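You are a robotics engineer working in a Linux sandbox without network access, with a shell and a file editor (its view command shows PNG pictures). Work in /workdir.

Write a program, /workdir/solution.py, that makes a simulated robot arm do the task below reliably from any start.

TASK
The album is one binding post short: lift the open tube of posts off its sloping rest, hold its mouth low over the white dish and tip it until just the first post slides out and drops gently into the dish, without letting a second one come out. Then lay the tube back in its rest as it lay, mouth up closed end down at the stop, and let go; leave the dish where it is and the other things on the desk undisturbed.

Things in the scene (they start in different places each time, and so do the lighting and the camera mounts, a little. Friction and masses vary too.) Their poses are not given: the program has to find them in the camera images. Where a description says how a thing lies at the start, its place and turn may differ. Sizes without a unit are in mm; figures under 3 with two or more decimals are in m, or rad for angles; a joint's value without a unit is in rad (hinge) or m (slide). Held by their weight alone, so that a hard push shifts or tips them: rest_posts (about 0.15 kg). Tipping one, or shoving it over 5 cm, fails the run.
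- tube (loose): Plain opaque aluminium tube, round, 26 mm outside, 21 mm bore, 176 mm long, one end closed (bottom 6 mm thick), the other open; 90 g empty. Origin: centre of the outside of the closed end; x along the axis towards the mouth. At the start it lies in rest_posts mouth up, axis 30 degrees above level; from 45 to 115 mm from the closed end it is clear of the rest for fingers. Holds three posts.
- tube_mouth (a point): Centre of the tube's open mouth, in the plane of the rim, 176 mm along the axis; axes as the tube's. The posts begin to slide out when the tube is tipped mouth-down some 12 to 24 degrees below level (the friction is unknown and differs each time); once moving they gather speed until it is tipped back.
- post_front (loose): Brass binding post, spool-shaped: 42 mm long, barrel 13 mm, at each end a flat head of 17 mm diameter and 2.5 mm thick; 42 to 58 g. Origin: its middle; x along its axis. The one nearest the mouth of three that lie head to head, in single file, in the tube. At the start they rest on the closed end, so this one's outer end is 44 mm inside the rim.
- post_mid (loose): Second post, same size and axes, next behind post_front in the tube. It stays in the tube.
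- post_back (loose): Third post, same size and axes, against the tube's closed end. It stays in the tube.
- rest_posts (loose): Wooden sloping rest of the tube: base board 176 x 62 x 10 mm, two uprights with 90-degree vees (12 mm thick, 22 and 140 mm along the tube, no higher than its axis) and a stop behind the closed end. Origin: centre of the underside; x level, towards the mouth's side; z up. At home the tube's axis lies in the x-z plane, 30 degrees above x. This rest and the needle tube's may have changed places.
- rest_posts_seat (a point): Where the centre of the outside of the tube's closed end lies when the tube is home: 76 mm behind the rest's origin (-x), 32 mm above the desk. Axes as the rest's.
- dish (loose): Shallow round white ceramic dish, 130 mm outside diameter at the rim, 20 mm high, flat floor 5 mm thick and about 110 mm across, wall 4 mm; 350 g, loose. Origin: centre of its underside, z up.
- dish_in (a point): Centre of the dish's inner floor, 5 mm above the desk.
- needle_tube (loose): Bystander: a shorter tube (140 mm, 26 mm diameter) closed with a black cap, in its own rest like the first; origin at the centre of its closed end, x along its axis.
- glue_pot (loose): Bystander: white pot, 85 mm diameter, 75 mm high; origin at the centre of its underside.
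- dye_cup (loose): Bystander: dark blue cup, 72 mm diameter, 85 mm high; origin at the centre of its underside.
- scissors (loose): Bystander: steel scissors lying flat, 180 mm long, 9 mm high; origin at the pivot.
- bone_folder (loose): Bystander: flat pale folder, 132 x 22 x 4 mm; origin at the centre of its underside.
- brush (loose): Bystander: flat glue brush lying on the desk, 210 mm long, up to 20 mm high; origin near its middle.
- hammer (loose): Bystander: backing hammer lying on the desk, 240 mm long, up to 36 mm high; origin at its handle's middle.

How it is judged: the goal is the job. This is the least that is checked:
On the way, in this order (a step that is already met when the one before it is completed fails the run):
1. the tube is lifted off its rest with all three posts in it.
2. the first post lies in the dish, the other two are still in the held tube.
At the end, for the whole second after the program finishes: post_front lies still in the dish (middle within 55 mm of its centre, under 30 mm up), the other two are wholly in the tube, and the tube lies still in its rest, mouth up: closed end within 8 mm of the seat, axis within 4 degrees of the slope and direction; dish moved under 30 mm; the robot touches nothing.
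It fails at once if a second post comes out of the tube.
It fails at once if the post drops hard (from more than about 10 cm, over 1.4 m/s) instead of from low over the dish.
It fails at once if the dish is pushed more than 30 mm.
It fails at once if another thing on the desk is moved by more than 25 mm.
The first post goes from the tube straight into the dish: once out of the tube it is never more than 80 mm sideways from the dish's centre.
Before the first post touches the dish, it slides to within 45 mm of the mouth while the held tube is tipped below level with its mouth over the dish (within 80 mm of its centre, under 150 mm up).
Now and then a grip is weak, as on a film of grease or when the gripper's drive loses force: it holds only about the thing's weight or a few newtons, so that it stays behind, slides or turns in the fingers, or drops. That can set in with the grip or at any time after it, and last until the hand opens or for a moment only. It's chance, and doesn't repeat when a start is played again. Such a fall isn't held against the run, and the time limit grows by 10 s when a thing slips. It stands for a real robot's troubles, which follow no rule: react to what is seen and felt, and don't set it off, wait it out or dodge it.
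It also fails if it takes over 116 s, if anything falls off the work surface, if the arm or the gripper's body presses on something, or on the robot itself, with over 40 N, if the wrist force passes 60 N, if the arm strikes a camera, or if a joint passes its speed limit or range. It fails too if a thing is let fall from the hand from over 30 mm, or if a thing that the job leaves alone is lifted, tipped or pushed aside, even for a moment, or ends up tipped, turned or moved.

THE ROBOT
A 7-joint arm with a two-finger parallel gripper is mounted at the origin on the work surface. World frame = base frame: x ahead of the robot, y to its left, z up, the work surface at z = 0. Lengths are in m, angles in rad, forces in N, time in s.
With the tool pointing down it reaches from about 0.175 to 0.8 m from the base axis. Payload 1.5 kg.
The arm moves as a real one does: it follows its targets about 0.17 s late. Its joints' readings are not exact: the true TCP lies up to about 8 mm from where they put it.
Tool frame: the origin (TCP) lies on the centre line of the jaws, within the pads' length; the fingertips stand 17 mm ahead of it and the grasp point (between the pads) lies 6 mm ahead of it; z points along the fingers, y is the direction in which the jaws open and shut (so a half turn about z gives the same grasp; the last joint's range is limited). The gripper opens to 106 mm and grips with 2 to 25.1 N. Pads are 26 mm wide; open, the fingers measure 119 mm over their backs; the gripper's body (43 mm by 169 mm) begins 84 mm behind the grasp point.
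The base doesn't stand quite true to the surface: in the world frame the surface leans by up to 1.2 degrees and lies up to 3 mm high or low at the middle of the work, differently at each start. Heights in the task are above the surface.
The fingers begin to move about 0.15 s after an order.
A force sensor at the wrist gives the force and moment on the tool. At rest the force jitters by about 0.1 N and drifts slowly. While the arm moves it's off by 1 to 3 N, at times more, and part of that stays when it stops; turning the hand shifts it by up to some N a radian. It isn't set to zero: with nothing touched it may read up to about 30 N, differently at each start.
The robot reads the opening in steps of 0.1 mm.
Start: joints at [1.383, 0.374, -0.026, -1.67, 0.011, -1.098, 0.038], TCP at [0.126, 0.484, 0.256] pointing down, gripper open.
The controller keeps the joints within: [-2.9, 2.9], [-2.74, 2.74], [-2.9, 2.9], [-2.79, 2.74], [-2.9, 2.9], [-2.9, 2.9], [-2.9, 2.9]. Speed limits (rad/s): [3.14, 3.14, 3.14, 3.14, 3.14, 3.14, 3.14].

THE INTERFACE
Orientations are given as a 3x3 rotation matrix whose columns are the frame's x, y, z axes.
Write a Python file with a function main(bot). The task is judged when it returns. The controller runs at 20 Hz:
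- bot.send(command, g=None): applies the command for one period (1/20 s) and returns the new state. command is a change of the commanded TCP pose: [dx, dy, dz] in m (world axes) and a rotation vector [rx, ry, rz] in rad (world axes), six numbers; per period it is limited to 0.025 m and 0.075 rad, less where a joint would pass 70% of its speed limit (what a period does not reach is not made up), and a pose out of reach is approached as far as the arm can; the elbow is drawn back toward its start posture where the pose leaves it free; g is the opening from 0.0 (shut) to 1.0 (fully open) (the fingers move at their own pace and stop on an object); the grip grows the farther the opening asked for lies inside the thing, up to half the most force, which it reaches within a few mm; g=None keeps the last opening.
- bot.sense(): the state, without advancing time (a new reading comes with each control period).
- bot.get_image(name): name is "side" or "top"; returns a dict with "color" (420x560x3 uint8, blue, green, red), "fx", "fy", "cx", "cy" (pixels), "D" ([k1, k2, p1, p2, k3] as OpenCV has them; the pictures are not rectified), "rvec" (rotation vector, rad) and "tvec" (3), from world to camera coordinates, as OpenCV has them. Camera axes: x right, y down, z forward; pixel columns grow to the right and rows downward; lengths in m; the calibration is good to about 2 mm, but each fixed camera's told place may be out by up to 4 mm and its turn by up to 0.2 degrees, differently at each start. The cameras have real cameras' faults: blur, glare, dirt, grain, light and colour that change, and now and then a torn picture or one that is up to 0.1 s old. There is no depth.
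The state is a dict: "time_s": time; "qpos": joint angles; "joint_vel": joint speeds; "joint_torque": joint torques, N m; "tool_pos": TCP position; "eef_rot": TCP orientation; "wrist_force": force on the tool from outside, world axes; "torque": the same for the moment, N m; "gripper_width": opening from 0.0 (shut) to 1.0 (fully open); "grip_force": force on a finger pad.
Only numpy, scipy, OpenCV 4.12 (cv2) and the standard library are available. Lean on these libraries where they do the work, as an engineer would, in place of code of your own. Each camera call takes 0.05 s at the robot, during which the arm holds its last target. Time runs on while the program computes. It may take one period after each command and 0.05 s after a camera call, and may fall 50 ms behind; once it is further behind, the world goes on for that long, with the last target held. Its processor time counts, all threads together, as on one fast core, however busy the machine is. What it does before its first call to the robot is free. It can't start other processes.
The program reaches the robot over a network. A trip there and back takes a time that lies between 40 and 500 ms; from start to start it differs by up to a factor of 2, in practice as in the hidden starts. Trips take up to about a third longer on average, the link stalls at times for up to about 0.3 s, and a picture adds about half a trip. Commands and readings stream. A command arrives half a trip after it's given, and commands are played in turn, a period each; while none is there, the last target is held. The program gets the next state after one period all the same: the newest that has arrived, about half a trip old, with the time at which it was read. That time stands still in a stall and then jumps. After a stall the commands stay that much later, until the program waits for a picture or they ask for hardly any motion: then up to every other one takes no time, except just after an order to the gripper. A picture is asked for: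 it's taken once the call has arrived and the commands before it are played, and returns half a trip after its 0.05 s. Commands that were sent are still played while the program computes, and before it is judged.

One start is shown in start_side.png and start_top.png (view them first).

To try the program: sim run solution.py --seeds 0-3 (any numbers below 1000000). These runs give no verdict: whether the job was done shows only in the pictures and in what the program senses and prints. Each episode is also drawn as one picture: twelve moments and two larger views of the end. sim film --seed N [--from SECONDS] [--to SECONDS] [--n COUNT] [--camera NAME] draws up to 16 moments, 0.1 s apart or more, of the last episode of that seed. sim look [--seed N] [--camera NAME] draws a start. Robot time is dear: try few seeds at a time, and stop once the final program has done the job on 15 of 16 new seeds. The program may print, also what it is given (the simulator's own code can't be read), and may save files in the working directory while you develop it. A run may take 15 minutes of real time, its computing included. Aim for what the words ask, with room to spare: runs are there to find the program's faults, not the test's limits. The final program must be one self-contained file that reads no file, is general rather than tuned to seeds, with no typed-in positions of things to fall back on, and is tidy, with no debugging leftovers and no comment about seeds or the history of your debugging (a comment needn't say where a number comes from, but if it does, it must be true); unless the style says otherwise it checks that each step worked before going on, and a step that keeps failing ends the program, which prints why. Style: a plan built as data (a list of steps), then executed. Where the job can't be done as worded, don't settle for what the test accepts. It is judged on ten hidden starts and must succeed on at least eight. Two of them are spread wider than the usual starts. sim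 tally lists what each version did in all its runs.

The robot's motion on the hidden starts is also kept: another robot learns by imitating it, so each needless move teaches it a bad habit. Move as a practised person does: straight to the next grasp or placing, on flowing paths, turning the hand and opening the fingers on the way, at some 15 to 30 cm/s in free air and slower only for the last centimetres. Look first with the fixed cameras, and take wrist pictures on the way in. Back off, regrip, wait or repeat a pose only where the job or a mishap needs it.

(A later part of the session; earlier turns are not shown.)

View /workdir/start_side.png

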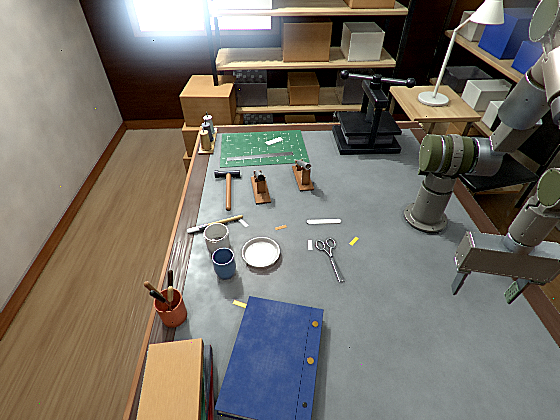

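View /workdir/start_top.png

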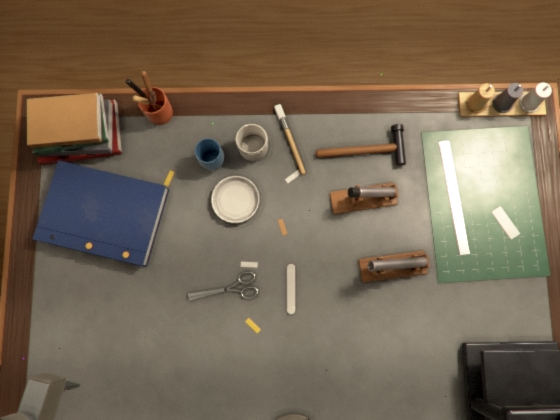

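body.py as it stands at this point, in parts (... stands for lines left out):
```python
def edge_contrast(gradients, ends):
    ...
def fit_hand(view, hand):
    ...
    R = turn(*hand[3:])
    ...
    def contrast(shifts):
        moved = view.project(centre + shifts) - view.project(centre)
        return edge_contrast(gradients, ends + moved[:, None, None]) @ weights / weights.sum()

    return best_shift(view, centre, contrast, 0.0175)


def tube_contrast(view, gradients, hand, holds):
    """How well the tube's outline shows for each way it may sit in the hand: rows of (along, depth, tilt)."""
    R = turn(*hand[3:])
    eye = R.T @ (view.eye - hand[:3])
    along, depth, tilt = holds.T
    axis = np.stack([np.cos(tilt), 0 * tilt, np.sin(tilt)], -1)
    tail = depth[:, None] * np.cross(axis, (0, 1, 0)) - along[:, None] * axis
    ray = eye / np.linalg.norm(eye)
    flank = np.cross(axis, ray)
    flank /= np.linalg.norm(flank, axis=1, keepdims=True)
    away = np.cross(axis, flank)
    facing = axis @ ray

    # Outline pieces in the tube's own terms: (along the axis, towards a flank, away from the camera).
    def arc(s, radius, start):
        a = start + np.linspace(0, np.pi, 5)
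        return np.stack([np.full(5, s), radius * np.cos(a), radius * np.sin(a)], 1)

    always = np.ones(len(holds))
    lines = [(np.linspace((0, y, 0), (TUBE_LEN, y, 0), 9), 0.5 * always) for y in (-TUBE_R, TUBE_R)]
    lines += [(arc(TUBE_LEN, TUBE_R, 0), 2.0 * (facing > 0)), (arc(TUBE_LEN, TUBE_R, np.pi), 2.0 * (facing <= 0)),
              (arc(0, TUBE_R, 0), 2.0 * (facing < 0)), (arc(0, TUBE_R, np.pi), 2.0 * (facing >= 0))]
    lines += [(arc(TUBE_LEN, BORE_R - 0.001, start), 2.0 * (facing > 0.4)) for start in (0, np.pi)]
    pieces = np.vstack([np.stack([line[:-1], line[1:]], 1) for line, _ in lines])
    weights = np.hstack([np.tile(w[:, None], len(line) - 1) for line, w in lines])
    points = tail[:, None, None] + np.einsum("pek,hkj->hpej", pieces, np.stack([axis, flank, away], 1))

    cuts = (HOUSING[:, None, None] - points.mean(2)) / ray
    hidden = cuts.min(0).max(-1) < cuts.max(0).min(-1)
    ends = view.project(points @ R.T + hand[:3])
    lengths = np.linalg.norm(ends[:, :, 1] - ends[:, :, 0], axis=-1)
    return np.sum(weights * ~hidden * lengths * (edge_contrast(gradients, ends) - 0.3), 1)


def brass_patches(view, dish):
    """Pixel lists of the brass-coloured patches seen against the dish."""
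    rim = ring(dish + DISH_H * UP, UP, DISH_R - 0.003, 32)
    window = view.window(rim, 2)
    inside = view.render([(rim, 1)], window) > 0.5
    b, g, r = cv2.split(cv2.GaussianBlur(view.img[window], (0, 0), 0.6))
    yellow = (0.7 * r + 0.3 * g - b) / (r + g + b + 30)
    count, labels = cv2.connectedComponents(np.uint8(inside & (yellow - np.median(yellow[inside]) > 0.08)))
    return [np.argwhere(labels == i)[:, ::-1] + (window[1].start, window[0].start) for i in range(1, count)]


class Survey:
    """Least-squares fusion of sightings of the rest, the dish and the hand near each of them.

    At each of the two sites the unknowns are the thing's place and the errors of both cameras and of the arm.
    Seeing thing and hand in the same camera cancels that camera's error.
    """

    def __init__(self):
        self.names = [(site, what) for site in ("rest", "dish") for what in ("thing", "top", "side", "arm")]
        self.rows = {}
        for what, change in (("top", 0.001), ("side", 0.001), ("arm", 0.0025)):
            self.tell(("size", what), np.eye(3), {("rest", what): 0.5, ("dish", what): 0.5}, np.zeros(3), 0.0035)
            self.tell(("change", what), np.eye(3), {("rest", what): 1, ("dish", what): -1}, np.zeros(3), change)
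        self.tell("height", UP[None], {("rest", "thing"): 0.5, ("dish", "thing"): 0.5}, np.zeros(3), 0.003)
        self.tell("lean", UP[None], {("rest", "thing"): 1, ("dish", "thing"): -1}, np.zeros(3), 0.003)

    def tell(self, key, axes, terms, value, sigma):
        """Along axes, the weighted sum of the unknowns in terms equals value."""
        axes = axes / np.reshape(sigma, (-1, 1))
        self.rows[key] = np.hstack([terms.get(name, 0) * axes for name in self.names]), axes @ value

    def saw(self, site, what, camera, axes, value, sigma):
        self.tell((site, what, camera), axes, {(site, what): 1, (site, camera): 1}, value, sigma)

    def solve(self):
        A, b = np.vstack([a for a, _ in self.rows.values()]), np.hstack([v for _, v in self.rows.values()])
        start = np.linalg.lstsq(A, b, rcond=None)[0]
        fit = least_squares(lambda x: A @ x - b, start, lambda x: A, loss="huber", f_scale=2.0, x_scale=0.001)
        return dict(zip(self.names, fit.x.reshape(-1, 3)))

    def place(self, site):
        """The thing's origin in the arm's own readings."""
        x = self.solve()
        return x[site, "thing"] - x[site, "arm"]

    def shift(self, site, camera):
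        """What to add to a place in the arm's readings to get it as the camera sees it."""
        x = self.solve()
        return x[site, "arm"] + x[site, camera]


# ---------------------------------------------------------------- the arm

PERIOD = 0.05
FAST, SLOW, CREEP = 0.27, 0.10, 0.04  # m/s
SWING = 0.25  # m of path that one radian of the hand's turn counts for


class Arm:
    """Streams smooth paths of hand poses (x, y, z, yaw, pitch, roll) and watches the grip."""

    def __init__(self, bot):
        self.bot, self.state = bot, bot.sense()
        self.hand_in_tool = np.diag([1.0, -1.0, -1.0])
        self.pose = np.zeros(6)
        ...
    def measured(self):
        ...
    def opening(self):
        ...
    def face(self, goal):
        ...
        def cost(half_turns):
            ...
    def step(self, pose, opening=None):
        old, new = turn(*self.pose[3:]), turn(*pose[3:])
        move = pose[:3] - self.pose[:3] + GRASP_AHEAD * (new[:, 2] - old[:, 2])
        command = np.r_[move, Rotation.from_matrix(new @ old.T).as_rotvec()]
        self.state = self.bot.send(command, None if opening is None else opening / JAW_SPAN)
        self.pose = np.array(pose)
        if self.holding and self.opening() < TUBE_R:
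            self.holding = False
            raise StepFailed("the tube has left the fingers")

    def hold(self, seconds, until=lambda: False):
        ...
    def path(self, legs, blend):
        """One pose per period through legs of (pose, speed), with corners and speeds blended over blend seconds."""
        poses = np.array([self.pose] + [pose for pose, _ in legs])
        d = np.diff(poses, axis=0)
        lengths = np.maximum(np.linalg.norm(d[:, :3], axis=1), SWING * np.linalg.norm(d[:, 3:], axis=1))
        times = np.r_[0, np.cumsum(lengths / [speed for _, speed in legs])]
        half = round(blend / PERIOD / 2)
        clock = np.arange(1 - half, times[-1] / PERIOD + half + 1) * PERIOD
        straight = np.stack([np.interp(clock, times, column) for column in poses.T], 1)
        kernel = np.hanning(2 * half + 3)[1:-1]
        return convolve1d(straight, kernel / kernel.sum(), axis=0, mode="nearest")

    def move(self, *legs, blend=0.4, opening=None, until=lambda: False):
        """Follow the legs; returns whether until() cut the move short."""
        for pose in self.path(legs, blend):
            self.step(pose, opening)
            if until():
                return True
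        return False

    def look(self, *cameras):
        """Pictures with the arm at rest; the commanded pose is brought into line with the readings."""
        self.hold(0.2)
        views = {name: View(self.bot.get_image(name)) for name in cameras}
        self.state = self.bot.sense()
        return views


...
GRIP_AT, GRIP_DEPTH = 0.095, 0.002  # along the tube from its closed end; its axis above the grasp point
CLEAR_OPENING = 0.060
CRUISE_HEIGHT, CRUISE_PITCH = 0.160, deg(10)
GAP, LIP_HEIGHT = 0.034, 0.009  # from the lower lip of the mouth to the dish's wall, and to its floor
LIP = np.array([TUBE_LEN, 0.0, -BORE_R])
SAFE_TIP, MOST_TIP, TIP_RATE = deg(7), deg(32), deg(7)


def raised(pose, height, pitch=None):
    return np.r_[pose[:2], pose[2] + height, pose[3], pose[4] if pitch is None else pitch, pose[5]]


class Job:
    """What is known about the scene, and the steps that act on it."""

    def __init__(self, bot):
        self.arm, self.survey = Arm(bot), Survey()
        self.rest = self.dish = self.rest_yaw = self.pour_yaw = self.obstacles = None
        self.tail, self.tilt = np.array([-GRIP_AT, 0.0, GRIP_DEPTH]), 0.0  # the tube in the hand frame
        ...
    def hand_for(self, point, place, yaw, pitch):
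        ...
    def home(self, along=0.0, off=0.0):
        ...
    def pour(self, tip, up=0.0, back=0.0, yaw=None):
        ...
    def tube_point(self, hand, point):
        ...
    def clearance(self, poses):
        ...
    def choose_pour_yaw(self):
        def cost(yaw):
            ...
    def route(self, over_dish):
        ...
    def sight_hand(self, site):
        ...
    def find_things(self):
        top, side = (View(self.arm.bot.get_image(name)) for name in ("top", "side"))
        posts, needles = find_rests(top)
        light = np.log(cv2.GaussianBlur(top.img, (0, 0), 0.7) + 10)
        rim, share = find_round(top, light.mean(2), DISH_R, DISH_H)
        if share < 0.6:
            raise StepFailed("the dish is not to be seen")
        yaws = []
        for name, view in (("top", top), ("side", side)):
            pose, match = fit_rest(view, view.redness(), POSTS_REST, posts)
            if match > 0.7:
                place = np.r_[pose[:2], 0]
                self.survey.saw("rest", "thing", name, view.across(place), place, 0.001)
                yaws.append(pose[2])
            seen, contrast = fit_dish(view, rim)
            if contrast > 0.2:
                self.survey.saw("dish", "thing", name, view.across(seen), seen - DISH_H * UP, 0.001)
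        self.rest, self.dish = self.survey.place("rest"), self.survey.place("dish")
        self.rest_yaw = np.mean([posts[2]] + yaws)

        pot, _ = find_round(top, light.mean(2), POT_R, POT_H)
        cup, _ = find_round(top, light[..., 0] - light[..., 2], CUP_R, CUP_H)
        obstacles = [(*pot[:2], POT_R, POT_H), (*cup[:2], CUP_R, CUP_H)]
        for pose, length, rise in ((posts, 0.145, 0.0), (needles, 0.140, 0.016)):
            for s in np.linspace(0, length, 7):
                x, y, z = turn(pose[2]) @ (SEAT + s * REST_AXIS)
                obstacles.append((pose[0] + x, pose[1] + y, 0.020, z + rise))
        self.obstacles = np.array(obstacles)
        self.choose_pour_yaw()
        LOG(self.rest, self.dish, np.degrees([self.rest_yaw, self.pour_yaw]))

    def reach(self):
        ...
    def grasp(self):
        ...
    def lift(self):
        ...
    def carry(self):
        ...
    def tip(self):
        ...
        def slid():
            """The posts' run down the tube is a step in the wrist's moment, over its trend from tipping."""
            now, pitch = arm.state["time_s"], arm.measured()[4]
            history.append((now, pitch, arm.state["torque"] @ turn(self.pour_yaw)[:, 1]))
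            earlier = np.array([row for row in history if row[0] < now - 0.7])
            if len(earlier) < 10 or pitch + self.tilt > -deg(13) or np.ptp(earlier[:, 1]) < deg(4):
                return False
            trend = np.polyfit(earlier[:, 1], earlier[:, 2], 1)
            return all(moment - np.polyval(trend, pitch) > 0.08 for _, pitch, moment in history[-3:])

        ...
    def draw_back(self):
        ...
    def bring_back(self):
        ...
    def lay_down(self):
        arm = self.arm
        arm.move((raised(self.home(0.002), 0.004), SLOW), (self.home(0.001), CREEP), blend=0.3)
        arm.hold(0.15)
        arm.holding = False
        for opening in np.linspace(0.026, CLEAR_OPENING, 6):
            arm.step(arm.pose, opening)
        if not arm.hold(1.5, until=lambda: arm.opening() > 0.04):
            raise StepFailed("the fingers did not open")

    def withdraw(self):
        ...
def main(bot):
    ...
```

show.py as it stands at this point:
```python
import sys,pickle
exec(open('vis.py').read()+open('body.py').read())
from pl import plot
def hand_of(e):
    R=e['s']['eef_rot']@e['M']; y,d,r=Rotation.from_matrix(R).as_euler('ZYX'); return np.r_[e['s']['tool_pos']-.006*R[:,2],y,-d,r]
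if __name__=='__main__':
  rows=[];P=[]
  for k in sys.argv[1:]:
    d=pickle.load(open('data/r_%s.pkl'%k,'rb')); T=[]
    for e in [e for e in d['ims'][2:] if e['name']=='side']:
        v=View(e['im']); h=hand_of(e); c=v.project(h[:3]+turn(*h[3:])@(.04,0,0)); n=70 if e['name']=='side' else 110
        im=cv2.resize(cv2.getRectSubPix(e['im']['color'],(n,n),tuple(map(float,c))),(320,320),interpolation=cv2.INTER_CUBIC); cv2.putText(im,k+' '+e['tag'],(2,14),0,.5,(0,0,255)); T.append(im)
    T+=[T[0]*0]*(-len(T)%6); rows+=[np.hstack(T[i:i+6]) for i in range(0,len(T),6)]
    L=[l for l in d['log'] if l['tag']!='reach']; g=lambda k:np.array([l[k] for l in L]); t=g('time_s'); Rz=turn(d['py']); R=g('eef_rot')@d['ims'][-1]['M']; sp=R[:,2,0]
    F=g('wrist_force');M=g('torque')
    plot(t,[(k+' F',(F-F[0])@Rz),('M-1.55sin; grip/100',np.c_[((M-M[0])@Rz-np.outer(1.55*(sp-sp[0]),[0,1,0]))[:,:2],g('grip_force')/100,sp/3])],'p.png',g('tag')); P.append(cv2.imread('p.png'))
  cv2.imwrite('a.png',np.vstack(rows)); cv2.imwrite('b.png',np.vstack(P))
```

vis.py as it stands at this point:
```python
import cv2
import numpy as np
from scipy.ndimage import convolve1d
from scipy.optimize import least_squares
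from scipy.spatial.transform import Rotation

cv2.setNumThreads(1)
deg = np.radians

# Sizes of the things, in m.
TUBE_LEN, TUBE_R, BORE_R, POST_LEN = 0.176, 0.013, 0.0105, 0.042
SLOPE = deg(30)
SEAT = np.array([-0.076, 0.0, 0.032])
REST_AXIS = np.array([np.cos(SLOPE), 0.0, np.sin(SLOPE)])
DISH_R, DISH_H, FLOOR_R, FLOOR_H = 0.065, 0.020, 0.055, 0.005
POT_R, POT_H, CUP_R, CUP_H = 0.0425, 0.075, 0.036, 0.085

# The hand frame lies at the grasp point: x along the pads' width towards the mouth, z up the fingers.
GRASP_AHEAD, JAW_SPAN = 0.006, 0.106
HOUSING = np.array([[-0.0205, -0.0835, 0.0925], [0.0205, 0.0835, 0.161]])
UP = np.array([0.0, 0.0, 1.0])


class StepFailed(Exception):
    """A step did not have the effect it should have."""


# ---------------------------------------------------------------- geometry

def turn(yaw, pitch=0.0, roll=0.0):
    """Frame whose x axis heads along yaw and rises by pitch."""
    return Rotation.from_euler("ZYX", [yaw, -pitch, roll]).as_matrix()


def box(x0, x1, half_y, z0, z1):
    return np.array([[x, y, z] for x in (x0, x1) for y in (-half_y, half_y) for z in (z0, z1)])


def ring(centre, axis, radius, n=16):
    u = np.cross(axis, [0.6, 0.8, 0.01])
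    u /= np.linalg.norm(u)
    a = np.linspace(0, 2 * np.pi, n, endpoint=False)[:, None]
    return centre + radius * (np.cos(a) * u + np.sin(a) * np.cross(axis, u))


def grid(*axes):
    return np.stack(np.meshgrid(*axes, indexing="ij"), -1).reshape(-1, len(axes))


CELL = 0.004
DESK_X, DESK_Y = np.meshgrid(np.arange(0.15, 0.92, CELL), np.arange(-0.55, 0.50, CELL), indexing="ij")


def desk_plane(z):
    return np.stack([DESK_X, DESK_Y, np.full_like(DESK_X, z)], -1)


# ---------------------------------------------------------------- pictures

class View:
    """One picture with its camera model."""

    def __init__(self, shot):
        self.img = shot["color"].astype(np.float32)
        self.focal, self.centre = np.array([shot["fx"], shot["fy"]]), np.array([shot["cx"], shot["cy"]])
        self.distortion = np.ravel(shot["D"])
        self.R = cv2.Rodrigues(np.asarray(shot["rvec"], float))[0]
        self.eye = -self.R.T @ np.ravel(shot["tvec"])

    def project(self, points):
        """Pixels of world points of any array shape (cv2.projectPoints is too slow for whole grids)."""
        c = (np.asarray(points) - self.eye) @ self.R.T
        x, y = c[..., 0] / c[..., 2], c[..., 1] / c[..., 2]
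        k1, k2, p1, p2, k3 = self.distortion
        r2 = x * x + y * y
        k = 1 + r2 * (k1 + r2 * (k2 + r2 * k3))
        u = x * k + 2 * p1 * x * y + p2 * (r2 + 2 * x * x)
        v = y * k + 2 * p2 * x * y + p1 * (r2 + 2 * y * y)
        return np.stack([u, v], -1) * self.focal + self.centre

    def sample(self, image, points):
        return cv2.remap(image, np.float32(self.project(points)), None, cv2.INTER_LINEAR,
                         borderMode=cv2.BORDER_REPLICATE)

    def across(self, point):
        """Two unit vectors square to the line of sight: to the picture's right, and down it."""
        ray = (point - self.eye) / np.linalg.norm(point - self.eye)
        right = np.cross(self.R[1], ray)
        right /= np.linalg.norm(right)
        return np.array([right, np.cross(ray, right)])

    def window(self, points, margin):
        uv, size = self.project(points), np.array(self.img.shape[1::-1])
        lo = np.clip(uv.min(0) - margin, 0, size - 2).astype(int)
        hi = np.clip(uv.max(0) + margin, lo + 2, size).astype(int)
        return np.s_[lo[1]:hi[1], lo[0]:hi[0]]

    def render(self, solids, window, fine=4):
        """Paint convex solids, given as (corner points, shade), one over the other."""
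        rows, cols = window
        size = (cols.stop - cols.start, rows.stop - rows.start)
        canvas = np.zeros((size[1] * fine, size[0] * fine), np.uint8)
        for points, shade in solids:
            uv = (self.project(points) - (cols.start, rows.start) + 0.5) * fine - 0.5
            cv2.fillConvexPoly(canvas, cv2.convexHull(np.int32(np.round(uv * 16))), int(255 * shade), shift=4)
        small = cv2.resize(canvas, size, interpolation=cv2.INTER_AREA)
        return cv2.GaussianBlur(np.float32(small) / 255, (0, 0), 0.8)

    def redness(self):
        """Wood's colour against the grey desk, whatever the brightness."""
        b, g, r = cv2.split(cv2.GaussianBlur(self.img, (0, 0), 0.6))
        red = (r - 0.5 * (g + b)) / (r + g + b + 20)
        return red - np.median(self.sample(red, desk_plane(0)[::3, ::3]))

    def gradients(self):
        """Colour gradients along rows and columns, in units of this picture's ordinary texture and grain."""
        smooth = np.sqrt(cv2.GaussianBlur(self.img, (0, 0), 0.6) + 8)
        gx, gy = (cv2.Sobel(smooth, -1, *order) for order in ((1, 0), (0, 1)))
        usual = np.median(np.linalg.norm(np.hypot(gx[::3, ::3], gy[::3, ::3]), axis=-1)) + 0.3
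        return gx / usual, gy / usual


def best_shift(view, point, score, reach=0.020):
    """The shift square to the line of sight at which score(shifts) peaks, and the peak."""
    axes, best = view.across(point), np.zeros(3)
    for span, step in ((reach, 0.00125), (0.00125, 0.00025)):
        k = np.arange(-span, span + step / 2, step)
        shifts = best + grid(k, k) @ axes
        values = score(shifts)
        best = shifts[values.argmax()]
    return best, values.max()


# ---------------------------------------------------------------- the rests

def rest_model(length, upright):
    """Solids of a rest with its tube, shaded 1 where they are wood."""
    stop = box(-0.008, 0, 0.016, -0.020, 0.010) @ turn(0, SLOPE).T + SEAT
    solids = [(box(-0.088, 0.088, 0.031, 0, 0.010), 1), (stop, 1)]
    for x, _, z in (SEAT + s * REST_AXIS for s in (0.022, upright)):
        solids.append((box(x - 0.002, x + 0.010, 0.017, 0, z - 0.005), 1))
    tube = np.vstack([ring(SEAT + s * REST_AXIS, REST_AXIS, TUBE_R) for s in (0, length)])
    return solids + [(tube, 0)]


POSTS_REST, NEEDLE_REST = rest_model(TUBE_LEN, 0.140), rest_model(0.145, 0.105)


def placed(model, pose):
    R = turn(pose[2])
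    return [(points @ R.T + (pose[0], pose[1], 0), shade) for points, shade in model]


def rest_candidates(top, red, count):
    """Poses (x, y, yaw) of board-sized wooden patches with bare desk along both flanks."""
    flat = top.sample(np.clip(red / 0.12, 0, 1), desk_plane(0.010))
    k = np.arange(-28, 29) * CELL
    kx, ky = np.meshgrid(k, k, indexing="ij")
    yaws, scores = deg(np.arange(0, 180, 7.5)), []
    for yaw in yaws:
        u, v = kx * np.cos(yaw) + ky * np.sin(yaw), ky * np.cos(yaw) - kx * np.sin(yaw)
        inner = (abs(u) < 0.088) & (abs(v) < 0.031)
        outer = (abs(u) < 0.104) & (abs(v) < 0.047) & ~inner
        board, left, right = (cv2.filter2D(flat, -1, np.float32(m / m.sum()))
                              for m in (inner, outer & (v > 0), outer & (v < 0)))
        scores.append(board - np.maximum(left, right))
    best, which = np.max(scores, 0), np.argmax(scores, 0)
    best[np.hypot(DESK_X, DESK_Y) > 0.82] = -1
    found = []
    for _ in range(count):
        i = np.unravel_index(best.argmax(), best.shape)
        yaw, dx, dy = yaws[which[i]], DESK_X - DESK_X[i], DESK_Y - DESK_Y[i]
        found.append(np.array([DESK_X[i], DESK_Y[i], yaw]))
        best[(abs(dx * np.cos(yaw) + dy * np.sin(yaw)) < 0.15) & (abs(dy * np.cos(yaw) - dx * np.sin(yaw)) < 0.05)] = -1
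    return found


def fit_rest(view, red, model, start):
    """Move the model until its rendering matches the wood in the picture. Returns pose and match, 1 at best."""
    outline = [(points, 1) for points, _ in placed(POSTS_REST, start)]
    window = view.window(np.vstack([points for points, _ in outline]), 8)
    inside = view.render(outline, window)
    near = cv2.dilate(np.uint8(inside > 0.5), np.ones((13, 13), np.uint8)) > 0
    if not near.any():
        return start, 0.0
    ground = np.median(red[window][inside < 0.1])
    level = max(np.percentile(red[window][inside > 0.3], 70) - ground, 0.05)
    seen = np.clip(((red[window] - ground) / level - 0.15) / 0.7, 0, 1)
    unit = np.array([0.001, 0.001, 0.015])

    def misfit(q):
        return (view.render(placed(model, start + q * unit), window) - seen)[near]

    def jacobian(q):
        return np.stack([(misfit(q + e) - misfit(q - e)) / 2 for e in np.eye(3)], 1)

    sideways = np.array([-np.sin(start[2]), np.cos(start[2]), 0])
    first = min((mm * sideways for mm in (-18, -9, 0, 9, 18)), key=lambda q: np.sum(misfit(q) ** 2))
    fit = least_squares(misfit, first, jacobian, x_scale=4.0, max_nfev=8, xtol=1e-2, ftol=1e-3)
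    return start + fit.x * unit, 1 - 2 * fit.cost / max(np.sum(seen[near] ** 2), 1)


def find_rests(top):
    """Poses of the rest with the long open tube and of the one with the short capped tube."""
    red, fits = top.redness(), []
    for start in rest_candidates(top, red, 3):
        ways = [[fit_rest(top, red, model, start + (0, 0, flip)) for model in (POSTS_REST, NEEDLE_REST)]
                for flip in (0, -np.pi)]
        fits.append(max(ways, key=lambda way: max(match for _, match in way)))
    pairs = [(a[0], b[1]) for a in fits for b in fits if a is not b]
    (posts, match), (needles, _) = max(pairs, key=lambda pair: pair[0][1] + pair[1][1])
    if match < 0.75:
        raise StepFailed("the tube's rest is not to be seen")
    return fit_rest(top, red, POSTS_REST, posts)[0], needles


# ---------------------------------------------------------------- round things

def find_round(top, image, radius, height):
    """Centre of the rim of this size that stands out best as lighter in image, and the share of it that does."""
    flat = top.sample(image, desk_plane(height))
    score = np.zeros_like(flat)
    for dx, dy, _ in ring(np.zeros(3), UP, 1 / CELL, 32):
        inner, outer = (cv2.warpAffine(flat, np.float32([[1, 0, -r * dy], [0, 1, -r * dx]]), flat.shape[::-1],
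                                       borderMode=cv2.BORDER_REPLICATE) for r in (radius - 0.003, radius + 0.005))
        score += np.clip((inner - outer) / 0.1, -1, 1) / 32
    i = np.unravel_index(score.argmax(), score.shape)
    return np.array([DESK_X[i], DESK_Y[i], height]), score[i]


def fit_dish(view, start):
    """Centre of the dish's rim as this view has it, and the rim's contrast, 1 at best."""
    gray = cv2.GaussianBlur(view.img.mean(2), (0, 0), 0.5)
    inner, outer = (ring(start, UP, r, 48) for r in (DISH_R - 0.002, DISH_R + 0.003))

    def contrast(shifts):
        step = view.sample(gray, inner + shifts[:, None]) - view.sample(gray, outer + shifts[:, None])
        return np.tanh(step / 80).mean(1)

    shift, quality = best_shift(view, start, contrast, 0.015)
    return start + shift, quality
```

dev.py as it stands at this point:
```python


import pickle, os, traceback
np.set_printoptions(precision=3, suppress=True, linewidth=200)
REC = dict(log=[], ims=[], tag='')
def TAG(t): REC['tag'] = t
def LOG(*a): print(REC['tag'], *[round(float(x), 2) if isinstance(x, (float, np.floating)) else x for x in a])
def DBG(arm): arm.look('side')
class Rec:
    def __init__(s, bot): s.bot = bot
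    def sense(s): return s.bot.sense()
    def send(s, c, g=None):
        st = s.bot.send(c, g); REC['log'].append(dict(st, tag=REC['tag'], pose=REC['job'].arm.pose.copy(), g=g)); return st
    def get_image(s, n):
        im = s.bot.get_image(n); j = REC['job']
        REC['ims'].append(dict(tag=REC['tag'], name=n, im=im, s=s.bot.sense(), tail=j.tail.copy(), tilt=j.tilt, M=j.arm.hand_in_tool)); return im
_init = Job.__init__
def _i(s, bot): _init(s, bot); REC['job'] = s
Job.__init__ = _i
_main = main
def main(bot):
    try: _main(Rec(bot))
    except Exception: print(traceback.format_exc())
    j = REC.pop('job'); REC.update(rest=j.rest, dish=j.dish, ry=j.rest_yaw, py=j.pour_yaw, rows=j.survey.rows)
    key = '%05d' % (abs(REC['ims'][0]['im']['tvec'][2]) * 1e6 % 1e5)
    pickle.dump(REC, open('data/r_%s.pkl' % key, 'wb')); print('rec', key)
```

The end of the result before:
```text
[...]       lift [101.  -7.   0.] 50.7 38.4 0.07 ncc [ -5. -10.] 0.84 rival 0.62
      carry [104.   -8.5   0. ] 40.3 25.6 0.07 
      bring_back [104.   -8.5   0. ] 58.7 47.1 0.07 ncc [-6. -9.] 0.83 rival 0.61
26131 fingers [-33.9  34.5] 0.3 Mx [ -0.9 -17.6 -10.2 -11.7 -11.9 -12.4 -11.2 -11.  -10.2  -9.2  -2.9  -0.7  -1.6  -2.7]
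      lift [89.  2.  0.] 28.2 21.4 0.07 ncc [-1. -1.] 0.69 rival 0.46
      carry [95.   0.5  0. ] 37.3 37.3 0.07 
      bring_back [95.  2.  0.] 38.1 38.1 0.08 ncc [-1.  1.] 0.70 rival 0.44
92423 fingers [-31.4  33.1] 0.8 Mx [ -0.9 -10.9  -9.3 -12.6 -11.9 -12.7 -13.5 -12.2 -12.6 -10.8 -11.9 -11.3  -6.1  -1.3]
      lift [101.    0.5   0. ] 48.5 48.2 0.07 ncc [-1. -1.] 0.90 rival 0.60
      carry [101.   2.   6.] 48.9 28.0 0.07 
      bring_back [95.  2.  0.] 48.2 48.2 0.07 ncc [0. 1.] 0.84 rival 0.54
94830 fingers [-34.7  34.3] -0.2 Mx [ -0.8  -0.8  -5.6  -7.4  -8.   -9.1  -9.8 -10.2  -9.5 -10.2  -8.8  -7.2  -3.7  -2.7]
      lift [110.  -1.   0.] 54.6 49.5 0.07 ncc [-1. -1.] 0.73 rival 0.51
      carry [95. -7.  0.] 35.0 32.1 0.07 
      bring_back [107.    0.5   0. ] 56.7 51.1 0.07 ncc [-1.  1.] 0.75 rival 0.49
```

```bash
cd /workdir; cat > t13.py <<'E'
from show import *
import glob,time
np.set_printoptions(precision=1,suppress=True,linewidth=200)
disc=np.vstack([ring(np.zeros(3),np.array([1.,0,0]),r,n) for r,n in((.004,6),(.008,12),(.0115,18),(.014,20))])
for f in sorted(glob.glob('data/r_*')):
    d=pickle.load(open(f,'rb')); S=Survey(); S.rows={k:v for k,v in d['rows'].items() if k[:2]!=('dish','arm')};Rz=turn(d['ry'])
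    x=S.solve(); ref={}; o=[]
    for e in d['ims'][2:4]:
        v=View(e['im']); m=x['rest','thing']+x['rest',e['name']]+Rz@(SEAT+TUBE_LEN*REST_AXIS); ref[e['name']]=v.sample(v.img.mean(2),(disc@turn(d['ry'],SLOPE).T+m)[None])[0]
    for e in d['ims']:
        if e['tag'] in('lift','bring_back','withdraw'):
            v=View(e['im']); h=hand_of(e); h[:3]+=S.shift('rest',e['name']); k=np.arange(-.008,.00801,.0004); G=grid([0],k,k) if e['name']=='side' else grid(k,k,[0])
            P=(G[:,None]+disc+(.081,0,.002))@turn(*h[3:]).T+h[:3]
            if e['tag']=='withdraw': P=(G[:,None]+disc)@turn(d['ry'],SLOPE).T+x['rest','thing']+x['rest',e['name']]+Rz@(SEAT+TUBE_LEN*REST_AXIS)
            a=v.sample(v.img.mean(2),P); a-=a.mean(1,keepdims=True); r=ref[e['name']]-ref[e['name']].mean(); t=a@r/np.linalg.norm(a,axis=1)/np.linalg.norm(r); o.append(G[t.argmax()]*1e3)
    o=np.array(o); print(f[7:12],round(np.degrees(d['ry'])),'lateral',o[:,1],'end axial(top)',o[5,0].round(1),'end z(side)',o[4,2].round(1))
E
python3 t13.py
```

```text
08559 84 lateral [-0.8  0.  -1.6 -0.4  0.   0.8] end axial(top) 0.0 end z(side) 0.0
14457 78 lateral [0.4 0.  1.2 0.  2.4 0.8] end axial(top) -0.4 end z(side) 0.8
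17128 92 lateral [ 0.4  0.8  0.4 -0.4  0.8  1.2] end axial(top) 0.0 end z(side) 0.0
17407 97 lateral [2.8 2.  2.  1.6 3.2 2.8] end axial(top) -0.4 end z(side) 0.0
21079 94 lateral [1.2 8.  0.  8.  0.4 1.2] end axial(top) 0.4 end z(side) 0.0
22183 101 lateral [-0.4  3.2  0.   2.4 -0.8  0.4] end axial(top) 0.8 end z(side) 0.4
26131 79 lateral [2.  1.6 0.4 0.8 1.6 1.2] end axial(top) -0.4 end z(side) 0.4
92423 83 lateral [ 0.8 -0.4  0.8  0.   0.4  0.4] end axial(top) 0.0 end z(side) 0.0
94830 78 lateral [1.2 0.4 0.  0.8 0.  1.2] end axial(top) 0.0 end z(side) 0.0
```

```bash
cd /workdir; python3 - <<'E'
s=open('body.py').read()
a=s.index("def tube_contrast"); b=s.index("def brass_patches")
s=s[:a]+'''MOUTH_SPOTS = np.vstack([ring(np.array([TUBE_LEN, 0, 0]), np.array([1.0, 0, 0]), radius, n)
                         for radius, n in ((0.004, 6), (0.008, 12), (0.0115, 18), (0.014, 20))])


def mouth_pattern(view, spots):
    """Brightness at the spots on the tube's mouth, for each pose, scaled for correlation."""
    values = view.sample(view.img.mean(2), spots)
    values -= values.mean(1, keepdims=True)
    return values / (np.linalg.norm(values, axis=1, keepdims=True) + 1e-6)


'''+s[b:]
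a=s.index("# ---------------------------------------------------------------- the arm")
open('body.py','w').write(s[:a])
E
cat > job.py <<'E'
# ---------------------------------------------------------------- the arm

PERIOD = 0.05
FAST, BRISK, SLOW, CREEP = 0.27, 0.19, 0.10, 0.04  # m/s
SWING = 0.25  # m of path that one radian of the hand's turn counts for
FIRM_GRIP = 8.0  # N


def frames(poses):
    return Rotation.from_euler("ZYX", poses[..., 3:] * (1, -1, 1)).as_matrix()


def raised(pose, height):
    return pose + (0, 0, height, 0, 0, 0)


class Arm:
    """Streams smooth paths of hand poses (x, y, z, yaw, pitch, roll) and watches the grip."""

    def __init__(self, bot):
        self.bot, self.state = bot, bot.sense()
        self.hand_in_tool = np.diag([1.0, -1.0, -1.0])
        self.pose = np.zeros(6)
        self.pose = self.measured()
        self.holding = self.weakened = False

    def measured(self):
        R = self.state["eef_rot"] @ self.hand_in_tool
        yaw, dip, roll = Rotation.from_matrix(R).as_euler("ZYX")
        yaw += 2 * np.pi * np.round((self.pose[3] - yaw) / (2 * np.pi))
        return np.r_[self.state["tool_pos"] - GRASP_AHEAD * R[:, 2], yaw, -dip, roll]

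    def opening(self):
        return self.state["gripper_width"] * JAW_SPAN

    def last_joint_excess(self, pose):
        """Roughly how far beyond its comfortable range the last joint would be at pose."""
        def joint(p):
            return np.arctan2(p[1], p[0]) - p[3] - 0.8 * np.sin(p[4])
        return max(abs(self.state["qpos"][6] + joint(pose) - joint(self.pose)) - 2.7, 0)

    def face(self, goal):
        """Of the equal ways to hold the hand at goal, half turns apart, take the nearest one within reach."""
        def cost(half_turns):
            pose = goal - (0, 0, 0, half_turns * np.pi, 0, 0)
            return abs(pose[3] - self.pose[3]) + 100 * self.last_joint_excess(pose)

        half_turns = min(range(-2, 3), key=cost)
        self.pose[3] += half_turns * np.pi
        if half_turns % 2:
            self.hand_in_tool = self.hand_in_tool @ np.diag([-1.0, -1.0, 1.0])
            self.pose[4:] *= -1

    def step(self, pose, opening=None):
        old, new = frames(self.pose), frames(pose)
        shift = pose[:3] - self.pose[:3] + GRASP_AHEAD * (new[:, 2] - old[:, 2])
        command = np.r_[shift, Rotation.from_matrix(new @ old.T).as_rotvec()]
        self.state = self.bot.send(command, None if opening is None else opening / JAW_SPAN)
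        self.pose = np.array(pose)
        if self.holding:
            self.weakened |= self.state["grip_force"] < FIRM_GRIP
            if self.opening() < TUBE_R:
                self.holding = False
                raise StepFailed("the tube has left the fingers")

    def hold(self, seconds, until=lambda: False):
        """Stay put; returns whether until() came true."""
        return until() or self.follow([self.pose] * round(seconds / PERIOD), until=until)

    def follow(self, poses, opening=None, until=lambda: False):
        for pose in poses:
            self.step(pose, opening)
            if until():
                return True
        return False

    def path(self, legs, blend):
        """One pose per period through legs of (pose, speed), with corners and speeds blended over blend seconds."""
        poses = np.array([self.pose] + [pose for pose, _ in legs])
        d = np.diff(poses, axis=0)
        lengths = np.maximum(np.linalg.norm(d[:, :3], axis=1), SWING * np.linalg.norm(d[:, 3:], axis=1))
        times = np.r_[0, np.cumsum(lengths / [speed for _, speed in legs])]
        half = round(blend / PERIOD / 2)
        clock = np.arange(1 - half, times[-1] / PERIOD + half + 1) * PERIOD
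        straight = np.stack([np.interp(clock, times, column) for column in poses.T], 1)
        kernel = np.hanning(2 * half + 3)[1:-1]
        return convolve1d(straight, kernel / kernel.sum(), axis=0, mode="nearest")

    def move(self, *legs, blend=0.3, opening=None, until=lambda: False):
        """Follow the legs; returns whether until() cut the move short."""
        return self.follow(self.path(legs, blend), opening, until)

    def work_fingers(self, opening):
        for width in np.linspace(self.opening(), opening, 7)[1:]:
            self.step(self.pose, width)

    def look(self, *cameras):
        """Pictures with the arm at rest; the commanded pose is brought into line with the readings."""
        self.hold(0.2)
        views = {name: View(self.bot.get_image(name)) for name in cameras}
        self.state = self.bot.sense()
        if np.abs(self.state["joint_vel"]).max() < 0.05:
            self.pose = self.measured()
        return views


# ---------------------------------------------------------------- the job

GRIP = np.array([0.095, 0.005, 0.0])  # how the tube is held: distance from its closed end, depth in the jaws, tilt
CLEAR_OPENING = 0.060
GAP, LIP_HEIGHT = 0.035, 0.009  # from the mouth's lower lip to the dish's far wall, and to its floor
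LIP, TAIL = np.array([TUBE_LEN, 0.0, -BORE_R]), np.zeros(3)
SAFE_TIP, MOST_TIP, TIP_RATE = deg(7), deg(32), deg(7)  # below level; the rate is per second
MARGIN = 0.020  # kept between the tube or the hand and other things


def in_hand(grip, points):
    """Points of the tube in the hand frame."""
    return (points + np.array([-grip[0], 0, grip[1]])) @ turn(0, grip[2]).T


class Job:
    """What is known about the scene, and the steps that act on it."""

    def __init__(self, bot):
        self.arm, self.survey = Arm(bot), Survey()
        self.rest = self.dish = self.rest_yaw = self.pour_yaw = self.obstacles = None
        self.mouth = {}  # per camera, how the mouth looks with the tube at home
        self.grip, self.gap = GRIP, GAP
        self.slipped = self.poured = False

    # Hand poses that put the tube where it is wanted.

    def hand_for(self, point, place, yaw, pitch):
        pitch -= self.grip[2]
        return np.r_[place - turn(yaw, pitch) @ in_hand(self.grip, point), yaw, pitch, 0]

    def home(self, along=0.0, off=0.0, pitch=SLOPE):
        place = self.rest + turn(self.rest_yaw) @ SEAT + turn(self.rest_yaw, SLOPE) @ (along, 0, off)
        return self.hand_for(TAIL, place, self.rest_yaw, pitch)

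    def pour(self, tip, up=0.0, back=0.0, yaw=None):
        yaw = self.pour_yaw if yaw is None else yaw
        lip = self.dish + turn(yaw) @ (FLOOR_R - self.gap - back, 0, FLOOR_H + LIP_HEIGHT + up)
        return self.hand_for(LIP, lip, yaw, -tip)

    def ready(self, yaw=None):
        return self.pour(-SLOPE, 0.125, 0.0, yaw)

    # Keeping clear of the other things.

    def clearance(self, poses):
        """Per pose, the distance of tube and hand from the obstacles: upright cylinders (x, y, radius, top)."""
        tube = in_hand(self.grip, grid(np.linspace(0, TUBE_LEN, 9), [0], [0]))
        fingers, housing = grid([0], [0], [0.010, 0.045]), grid([0], np.linspace(-0.07, 0.07, 5), [0.105])
        radii = np.repeat([TUBE_R, 0.022, 0.028], [len(tube), len(fingers), len(housing)])
        world = poses[:, None, :3] + np.vstack([tube, fingers, housing]) @ frames(poses).transpose(0, 2, 1)
        beside = np.linalg.norm(world[..., None, :2] - self.obstacles[:, :2], axis=-1) - self.obstacles[:, 2]
        above = world[..., None, 2] - self.obstacles[:, 3]
        return (np.hypot(np.maximum(beside, 0), np.maximum(above, 0)).min(2) - radii).min(1)

    def choose_pour_yaw(self):
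        """The heading nearest to the rest's that leaves room behind the dish for the tube and the hand."""
        def cost(yaw):
            poses = np.array([self.ready(yaw), self.pour(-SLOPE / 2, 0.06, 0, yaw), self.pour(SAFE_TIP, yaw=yaw),
                              self.pour(MOST_TIP, yaw=yaw), self.pour(0, 0.028, 0.028, yaw)])
            squeeze = max(MARGIN + 0.005 - self.clearance(poses).min(), 0)
            return abs(yaw - self.rest_yaw) + 100 * squeeze + 10 * self.arm.last_joint_excess(poses[3])

        self.pour_yaw = min(self.rest_yaw + deg(np.arange(-70, 71, 5)), key=cost)

    def route(self, goal):
        """The quickest arch to goal that draws clear of everything, turning the tube mouth-up on the way up."""
        start, paths = self.arm.pose, []
        for height, rise, fall in grid(np.arange(0.13, 0.24, 0.02), [0, 0.15, 0.3], [0.65, 0.85, 1]):
            up, down = (start + share * (goal - start) for share in (rise, fall))
            up[2] = down[2] = self.rest[2] + height
            up[4] = down[4] = goal[4]
            paths.append(self.arm.path([(up, BRISK), (down, FAST), (goal, BRISK)], 0.5))

        def cost(poses):
            room = self.clearance(poses)
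            ends = [room[i] - 0.002 + 0.2 * np.linalg.norm(poses[:, :3] - poses[i, :3], axis=1) for i in (0, -1)]
            squeeze = np.maximum(np.minimum(MARGIN, np.minimum(*ends)) - room, 0).max()
            return len(poses) * PERIOD + 1000 * squeeze

        return min(paths, key=cost)

    # Seeing the hand and the tube in it.

    def sight_hand(self, site):
        """Tie the arm's readings to both cameras near the rest or the dish."""
        views = self.arm.look("side", "top")
        hand = self.arm.measured()
        R = frames(hand)
        for name, view in views.items():
            shift, contrast = fit_hand(view, hand)
            LOG(site, name, shift * 1e3, contrast)
            if contrast > 0.28:
                across = view.across(hand[:3] + R @ HOUSING.mean(0))
                c, s = across @ R[:, 1] / np.linalg.norm(across @ R[:, 1])
                lengthwise = 0.004 if name == "top" else 0.001  # from above, the arm hides the housing's ends
                sigma = np.array([lengthwise, 0.001]) * max(0.5 / contrast, 1) ** 2
                self.survey.saw(site, "arm", name, np.array([[c, s], [-s, c]]) @ across, shift, sigma)
        self.rest, self.dish = self.survey.place("rest"), self.survey.place("dish")
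        return views

    def mouth_at_home(self, view, camera, offsets):
        """Patterns at the mouth of a tube that lies in the rest, displaced by offsets in its own frame."""
        seat = self.rest + self.survey.shift("rest", camera) + turn(self.rest_yaw) @ SEAT
        return mouth_pattern(view, seat + (MOUTH_SPOTS + offsets[:, None]) @ turn(self.rest_yaw, SLOPE).T)

    def seen_grip(self, site, views):
        """How the tube sits in the hand by the look of its mouth: as believed, unless that fits clearly worse."""
        along, drift = grid(np.arange(-0.024, 0.031, 0.002), np.arange(-20, 70, 1.5)).T
        grips = GRIP + np.stack([along, 0.001 * np.minimum(drift, 0), deg(np.maximum(drift, 0))], 1)
        axes = Rotation.from_euler("Y", -grips[:, 2:]).as_matrix()
        spots = (MOUTH_SPOTS + (grips * (-1, 1, 0))[:, None, [0, 2, 1]]) @ axes.transpose(0, 2, 1)
        hand = self.arm.measured()
        match = np.mean([mouth_pattern(view, spots @ frames(hand).T + hand[:3] + self.survey.shift(site, name))
                         @ self.mouth[name] for name, view in views.items()], 0)
        moved = np.linalg.norm(spots.mean(1) - in_hand(self.grip, MOUTH_SPOTS.mean(0)), axis=1)
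        match -= 2.0 * moved
        LOG("grip", list(views), grips[match.argmax()] * (1e3, 1e3, 57.3), match.max(), match[moved < 0.005].max())
        return grips[match.argmax()] if match.max() > max(match[moved < 0.005].max() + 0.15, 0.45) else self.grip

    def update_grip(self, site, views):
        """Note whether the grip has failed; the top camera is asked only when there is a doubt."""
        if self.arm.weakened or self.seen_grip(site, views) is not self.grip:
            if "top" not in views:
                views = {**views, **self.arm.look("top")}
            grip = self.seen_grip(site, views)
            self.slipped |= self.arm.weakened or grip is not self.grip
            self.grip = grip

    def require_good_grip(self, site, views):
        self.update_grip(site, views)
        if self.slipped:
            raise StepFailed("the tube is not firm in the fingers")

    # The steps.

    def find_things(self):
        """Locate both rests, the dish, and the tall things that stand near it."""
        top, side = (View(self.arm.bot.get_image(name)) for name in ("top", "side"))
        posts, needles = find_rests(top)
        light = np.log(cv2.GaussianBlur(top.img, (0, 0), 0.7) + 10)
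        rim, share = find_round(top, light.mean(2), DISH_R, DISH_H)
        if share < 0.6:
            raise StepFailed("the dish is not to be seen")
        yaws = [posts[2]]
        for name, view in (("top", top), ("side", side)):
            pose, match = fit_rest(view, view.redness(), POSTS_REST, posts)
            if match > 0.7:
                place = np.r_[pose[:2], 0]
                self.survey.saw("rest", "thing", name, view.across(place), place, 0.001)
                yaws.append(pose[2])
            seen, contrast = fit_dish(view, rim)
            if contrast > 0.2 or name == "top":
                self.survey.saw("dish", "thing", name, view.across(seen), seen - DISH_H * UP, 0.001)
        self.rest, self.dish = self.survey.place("rest"), self.survey.place("dish")
        self.rest_yaw = np.mean(yaws)

        pot, _ = find_round(top, light.mean(2), POT_R, POT_H)
        cup, _ = find_round(top, light[..., 0] - light[..., 2], CUP_R, CUP_H)
        obstacles = [(*pot[:2], POT_R, POT_H), (*cup[:2], CUP_R, CUP_H)]
        for pose, rise in ((posts, 0.0), (needles, 0.018)):
            for s in np.linspace(0, 0.145, 7):
                x, y, z = turn(pose[2]) @ (SEAT + s * REST_AXIS)
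                obstacles.append((pose[0] + x, pose[1] + y, 0.020, z + rise))
        self.obstacles = np.array(obstacles)

    def reach(self):
        """Bring the open hand just above the tube and correct its aim."""
        self.grip = GRIP
        hover = self.home(off=0.038)
        self.arm.face(hover)
        legs = [(hover, BRISK)]
        distance = np.linalg.norm((self.arm.pose - hover)[:2])
        if distance > 0.06:
            above = hover + (self.arm.pose - hover) * 0.03 / distance
            above[2] = self.rest[2] + 0.175
            legs.insert(0, (above, FAST))
        self.arm.move(*legs, blend=0.6, opening=CLEAR_OPENING)
        for name, view in self.sight_hand("rest").items():
            self.mouth.setdefault(name, self.mouth_at_home(view, name, np.zeros((1, 3)))[0])
        self.choose_pour_yaw()
        LOG(self.rest, self.dish, np.degrees([self.rest_yaw, self.pour_yaw]))

    def grasp(self):
        arm = self.arm
        arm.move((self.home(), SLOW), blend=0.4)
        arm.work_fingers(2 * TUBE_R - 0.002)
        arm.step(arm.pose, 0.0)
        firm = arm.hold(1.2, until=lambda: arm.state["grip_force"] > FIRM_GRIP)
        if not firm or abs(arm.opening() - 2 * TUBE_R) > 0.003:
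            raise StepFailed("the fingers have no firm hold on the tube")
        arm.holding, arm.weakened, self.slipped = True, False, False

    def lift(self):
        """Raise the tube just off the vees and see that it came along."""
        self.arm.move((raised(self.arm.pose, 0.020), SLOW), until=lambda: self.arm.weakened)
        self.require_good_grip("rest", self.arm.look("side"))

    def carry(self):
        self.arm.follow(self.route(self.ready()), until=lambda: self.arm.weakened)
        self.require_good_grip("dish", self.sight_hand("dish"))
        LOG(self.dish)

    def tip(self):
        """Lower the mouth into the dish and tip about its lip until the posts have slid."""
        arm, history = self.arm, []

        def slid():
            """The posts' run down the tube is a step in the wrist's moment, over its trend from tipping."""
            now, pitch = arm.state["time_s"], arm.measured()[4]
            if pitch < -deg(4):
                history.append((now, pitch, arm.state["torque"] @ turn(self.pour_yaw)[:, 1]))
            earlier = np.array([row for row in history if row[0] < now - 0.7])
            if len(earlier) < 10 or pitch > -deg(13) or np.ptp(earlier[:, 1]) < deg(4):
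                return False
            trend = np.polyfit(earlier[:, 1], earlier[:, 2], 1)
            return all(moment - np.polyval(trend, pitch) > 0.08 for _, pitch, moment in history[-3:])

        legs = [(self.pour(deg(3), up=0.022), BRISK), (self.pour(deg(11), up=0.002), CREEP)]
        legs += [(self.pour(tip), SWING * TIP_RATE) for tip in np.linspace(deg(14), MOST_TIP, 7)]
        felt = arm.move(*legs, blend=0.4, until=slid) or arm.hold(0.8, until=slid)
        LOG("slid", felt, np.degrees(arm.pose[4]))
        arm.hold(0.2)

    def draw_back(self):
        """Tip back until the posts grip again, draw the mouth off the first one, and see it lie in the dish."""
        arm = self.arm
        tips, ups = np.linspace(-arm.pose[4], SAFE_TIP, 5)[1:], np.linspace(0.001, 0.006, 4)
        legs = [(self.pour(tip, up), SLOW) for tip, up in zip(tips, ups)]
        arm.move(*legs, (self.pour(deg(6), 0.010, 0.018), CREEP), (self.pour(0, 0.028, 0.028), SLOW))
        shift = self.survey.shift("dish", "side")
        for _ in range(2):
            side, hand = arm.look("side")["side"], arm.measured()
            mouth = side.project(hand[:3] + frames(hand) @ in_hand(self.grip, MOUTH_SPOTS.mean(0)) + shift)
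            patches = brass_patches(side, self.dish + shift)
            LOG([(len(p), float(np.linalg.norm(p - mouth, axis=1).min().round(1))) for p in patches])
            if any(len(p) >= 14 and np.linalg.norm(p - mouth, axis=1).min() > 4 for p in patches):
                self.poured = True
                return
        self.gap += 0.004
        raise StepFailed("no post lies in the dish")

    def bring_back(self):
        """Carry the tube to just above its rest and see how it sits in the fingers."""
        pitch = SLOPE + max(self.grip[2], 0)
        hover = raised(self.home(0.002, pitch=pitch), 0.022)
        if np.linalg.norm((self.arm.pose - hover)[:2]) > 0.04:
            self.arm.follow(self.route(hover))
            self.update_grip("rest", self.arm.look("side"))

    def lay_down(self):
        """Set the closed end at the stop, then the tube in the vees, stopping on contact."""
        arm, load = self.arm, self.arm.state["wrist_force"][2]
        legs = [(self.home(0.002 + TUBE_R * np.sin(tilt), 0.003, SLOPE + tilt), SLOW)
                for tilt in np.linspace(self.grip[2], 0, 4)]
        legs.append((self.home(0.001), CREEP))
        if self.slipped:
            legs = [(pose, CREEP) for pose, _ in legs] + [(self.home(0.001, -0.008), CREEP / 3)]
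        arm.move(*legs, until=lambda: arm.state["wrist_force"][2] - load > 4)
        arm.hold(0.15)

    def let_go(self):
        self.arm.holding = False
        self.arm.work_fingers(CLEAR_OPENING)
        if not self.arm.hold(1.5, until=lambda: self.arm.opening() > 0.04):
            raise StepFailed("the fingers did not open")

    def withdraw(self):
        """Take the hand away along its fingers and see that the tube lies at home."""
        arm = self.arm
        arm.move((arm.pose + np.r_[0.07 * frames(arm.pose)[:, 2], 0, 0, 0], BRISK), blend=0.4)
        offsets = grid(np.arange(-0.004, 0.025, 0.001), np.arange(-0.008, 0.009, 0.002), [-0.002, 0, 0.002])
        match = np.mean([self.mouth_at_home(view, name, offsets) @ self.mouth[name]
                         for name, view in arm.look("side", "top").items()], 0)
        LOG(offsets[match.argmax()] * 1e3, match.max())


# ---------------------------------------------------------------- the plan

FETCH = [Job.reach, Job.grasp, Job.lift]
POUR = [Job.carry, Job.tip, Job.draw_back]
PUT_BACK = [Job.bring_back, Job.lay_down, Job.let_go]
PLAN = [Job.find_things, *FETCH, *POUR, *PUT_BACK, Job.withdraw]
TRIES = 3


def replan(job, failed):
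    """The steps that are left to do after the step failed."""
    if failed is Job.find_things:
        return PLAN
    if failed is Job.draw_back and job.arm.holding:
        return PLAN[PLAN.index(Job.tip):]
    release = PUT_BACK if job.arm.holding else [Job.let_go]
    return release + ([Job.withdraw] if job.poured else PLAN[1:])


def main(bot):
    job, todo, failures = Job(bot), list(PLAN), Counter()
    while todo:
        step = todo.pop(0)
        TAG(step.__name__)
        try:
            step(job)
        except StepFailed as why:
            failures[step] += 1
            print(f"{step.__name__} failed: {why}")
            if failures[step] == TRIES:
                print(f"Giving up: {step.__name__} failed {TRIES} times.")
                return
            todo = list(replan(job, step))
    print("One post lies in the dish and the tube is back in its rest.")
E
sed -i 's/^import cv2$/from collections import Counter\n\nimport cv2/' vis.py
sed -i 's/tail=j.tail.copy(), tilt=j.tilt/grip=j.grip/' dev.py
python3 - <<'E'
s=open('show.py').read()
s=s.replace("open('body.py').read())","open('body.py').read()+open('job.py').read())")
s=s.replace("[e for e in d['ims'][2:] if e['name']=='side']","[e for e in d['ims'][4:] if e['name']=='side' or e['tag']=='withdraw' or ALL]").replace("if __name__","import os; ALL=os.environ.get('ALL')\nif __name__").replace("1.55","1.0")
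open('show.py','w').write(s)
E
cat vis.py body.py job.py dev.py > ex.py; sim run ex.py --seeds 9-12
```

```text
seed 9: ran (23.48 s, 0.77 s of it while the program computed)
  peaks (forces smoothed over 0.04 s; joint_speed as a share of its limit): {'wrist_N': 2.64, 'joint_speed': 0.41}
  printed:
    reach rest side [ 2.756  2.239 -3.608] 0.83
    reach rest top [ 2.893 -3.822  1.282] 0.37
    reach [ 0.603 -0.083  0.002] [0.474 0.085 0.001] [ 96.507 111.507]
    lift grip ['side'] [91.   4.5  0. ] 0.73 0.73
    carry dish side [ 2.71   2.149 -3.406] 0.76
    carry dish top [ 4.454 -4.949  0.895] 0.29
    carry grip ['side', 'top'] [91.   5.   2.5] 0.73 0.71
    carry [0.473 0.086 0.002]
    tip slid True -26.19
    draw_back [(10, 0.5), (31, 11.2)]
    bring_back grip ['side'] [75.   5.   2.5] 0.77 0.66
    withdraw [0. 2. 0.] 0.86
    One post lies in the dish and the tube is back in its rest.
    rec 21901
seed 10: ran (25.68 s, 0.53 s of it while the program computed)
  peaks (forces smoothed over 0.04 s; joint_speed as a share of its limit): {'wrist_N': 3.16, 'joint_speed': 0.43}
  printed:
    reach rest side [-1.26   0.968 -1.449] 0.77
    reach rest top [-3.015 -5.188  0.745] 0.46
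    reach [ 0.549 -0.223  0.002] [0.597 0.096 0.001] [80.673 80.673]
    lift grip ['side'] [125.    1.5   0. ] 0.75 0.54
    lift grip ['side', 'top'] [97.   4.5  0. ] 0.68 0.68
    carry dish side [ 0.996 -0.357  0.361] 0.64
    carry dish top [ 1.156 -7.223  0.24 ] 0.47
    carry grip ['side', 'top'] [97.   4.5  0. ] 0.63 0.63
    carry [0.595 0.098 0.001]
    tip slid True -23.73
    draw_back [(14, 0.0), (32, 11.1)]
    bring_back grip ['side'] [125.    1.5   0. ] 0.51 0.47
    withdraw [0. 4. 0.] 0.78
    One post lies in the dish and the tube is back in its rest.
    rec 48651
seed 11: ran (24.37 s, 0.84 s of it while the program computed)
  peaks (forces smoothed over 0.04 s; joint_speed as a share of its limit): {'wrist_N': 2.88, 'joint_speed': 0.54}
  printed:
    reach rest side [ 3.508 -2.907  3.372] 0.73
    reach rest top [-5.276 -7.533  0.688] 0.42
    reach [ 0.412 -0.107  0.   ] [ 0.566  0.169 -0.001] [78.452 78.452]
    lift grip ['side'] [99.  3.  0.] 0.76 0.76
    carry dish side [ 1.598 -1.459  1.543] 0.66
    carry dish top [-2.926 -4.222 -0.82 ] 0.51
    carry grip ['side', 'top'] [99.  5.  1.] 0.68 0.68
    carry [ 0.567  0.167 -0.001]
    tip slid True -21.99
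    draw_back [(14, 0.4), (39, 11.8)]
    bring_back grip ['side'] [101.    4.5   0. ] 0.81 0.8
    withdraw [0. 0. 0.] 0.88
    One post lies in the dish and the tube is back in its rest.
    rec 19006
seed 12: ran (24.23 s, 0.72 s of it while the program computed)
  peaks (forces smoothed over 0.04 s; joint_speed as a share of its limit): {'wrist_N': 2.88, 'joint_speed': 0.4}
  printed:
    reach rest side [ 1.562  0.622 -0.993] 0.86
    reach rest top [-2.757 -3.995 -0.053] 0.62
    reach [ 0.582 -0.081  0.009] [0.426 0.212 0.005] [82.431 82.431]
    lift grip ['side'] [95.   4.5  0. ] 0.73 0.73
    carry dish side [ 5.46  -0.221 -1.18 ] 0.79
    carry dish top [ 3.016 -1.45   0.22 ] 0.6
    carry grip ['side', 'top'] [97.  5.  1.] 0.56 0.56
    carry [0.423 0.21  0.004]
    tip slid True -26.89
    draw_back [(18, 0.1), (49, 12.9)]
    bring_back grip ['side'] [99.   4.5  0. ] 0.74 0.74
    withdraw [-1.  0.  0.] 0.92
    One post lies in the dish and the tube is back in its rest.
    rec 04584
seed 9 drawn, picture: /workdir/pics/film_30_9.png
seed 10 drawn, picture: /workdir/pics/film_30_10.png
seed 11 drawn, picture: /workdir/pics/film_30_11.png
seed 12 drawn, picture: /workdir/pics/film_30_12.png
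4 run
```

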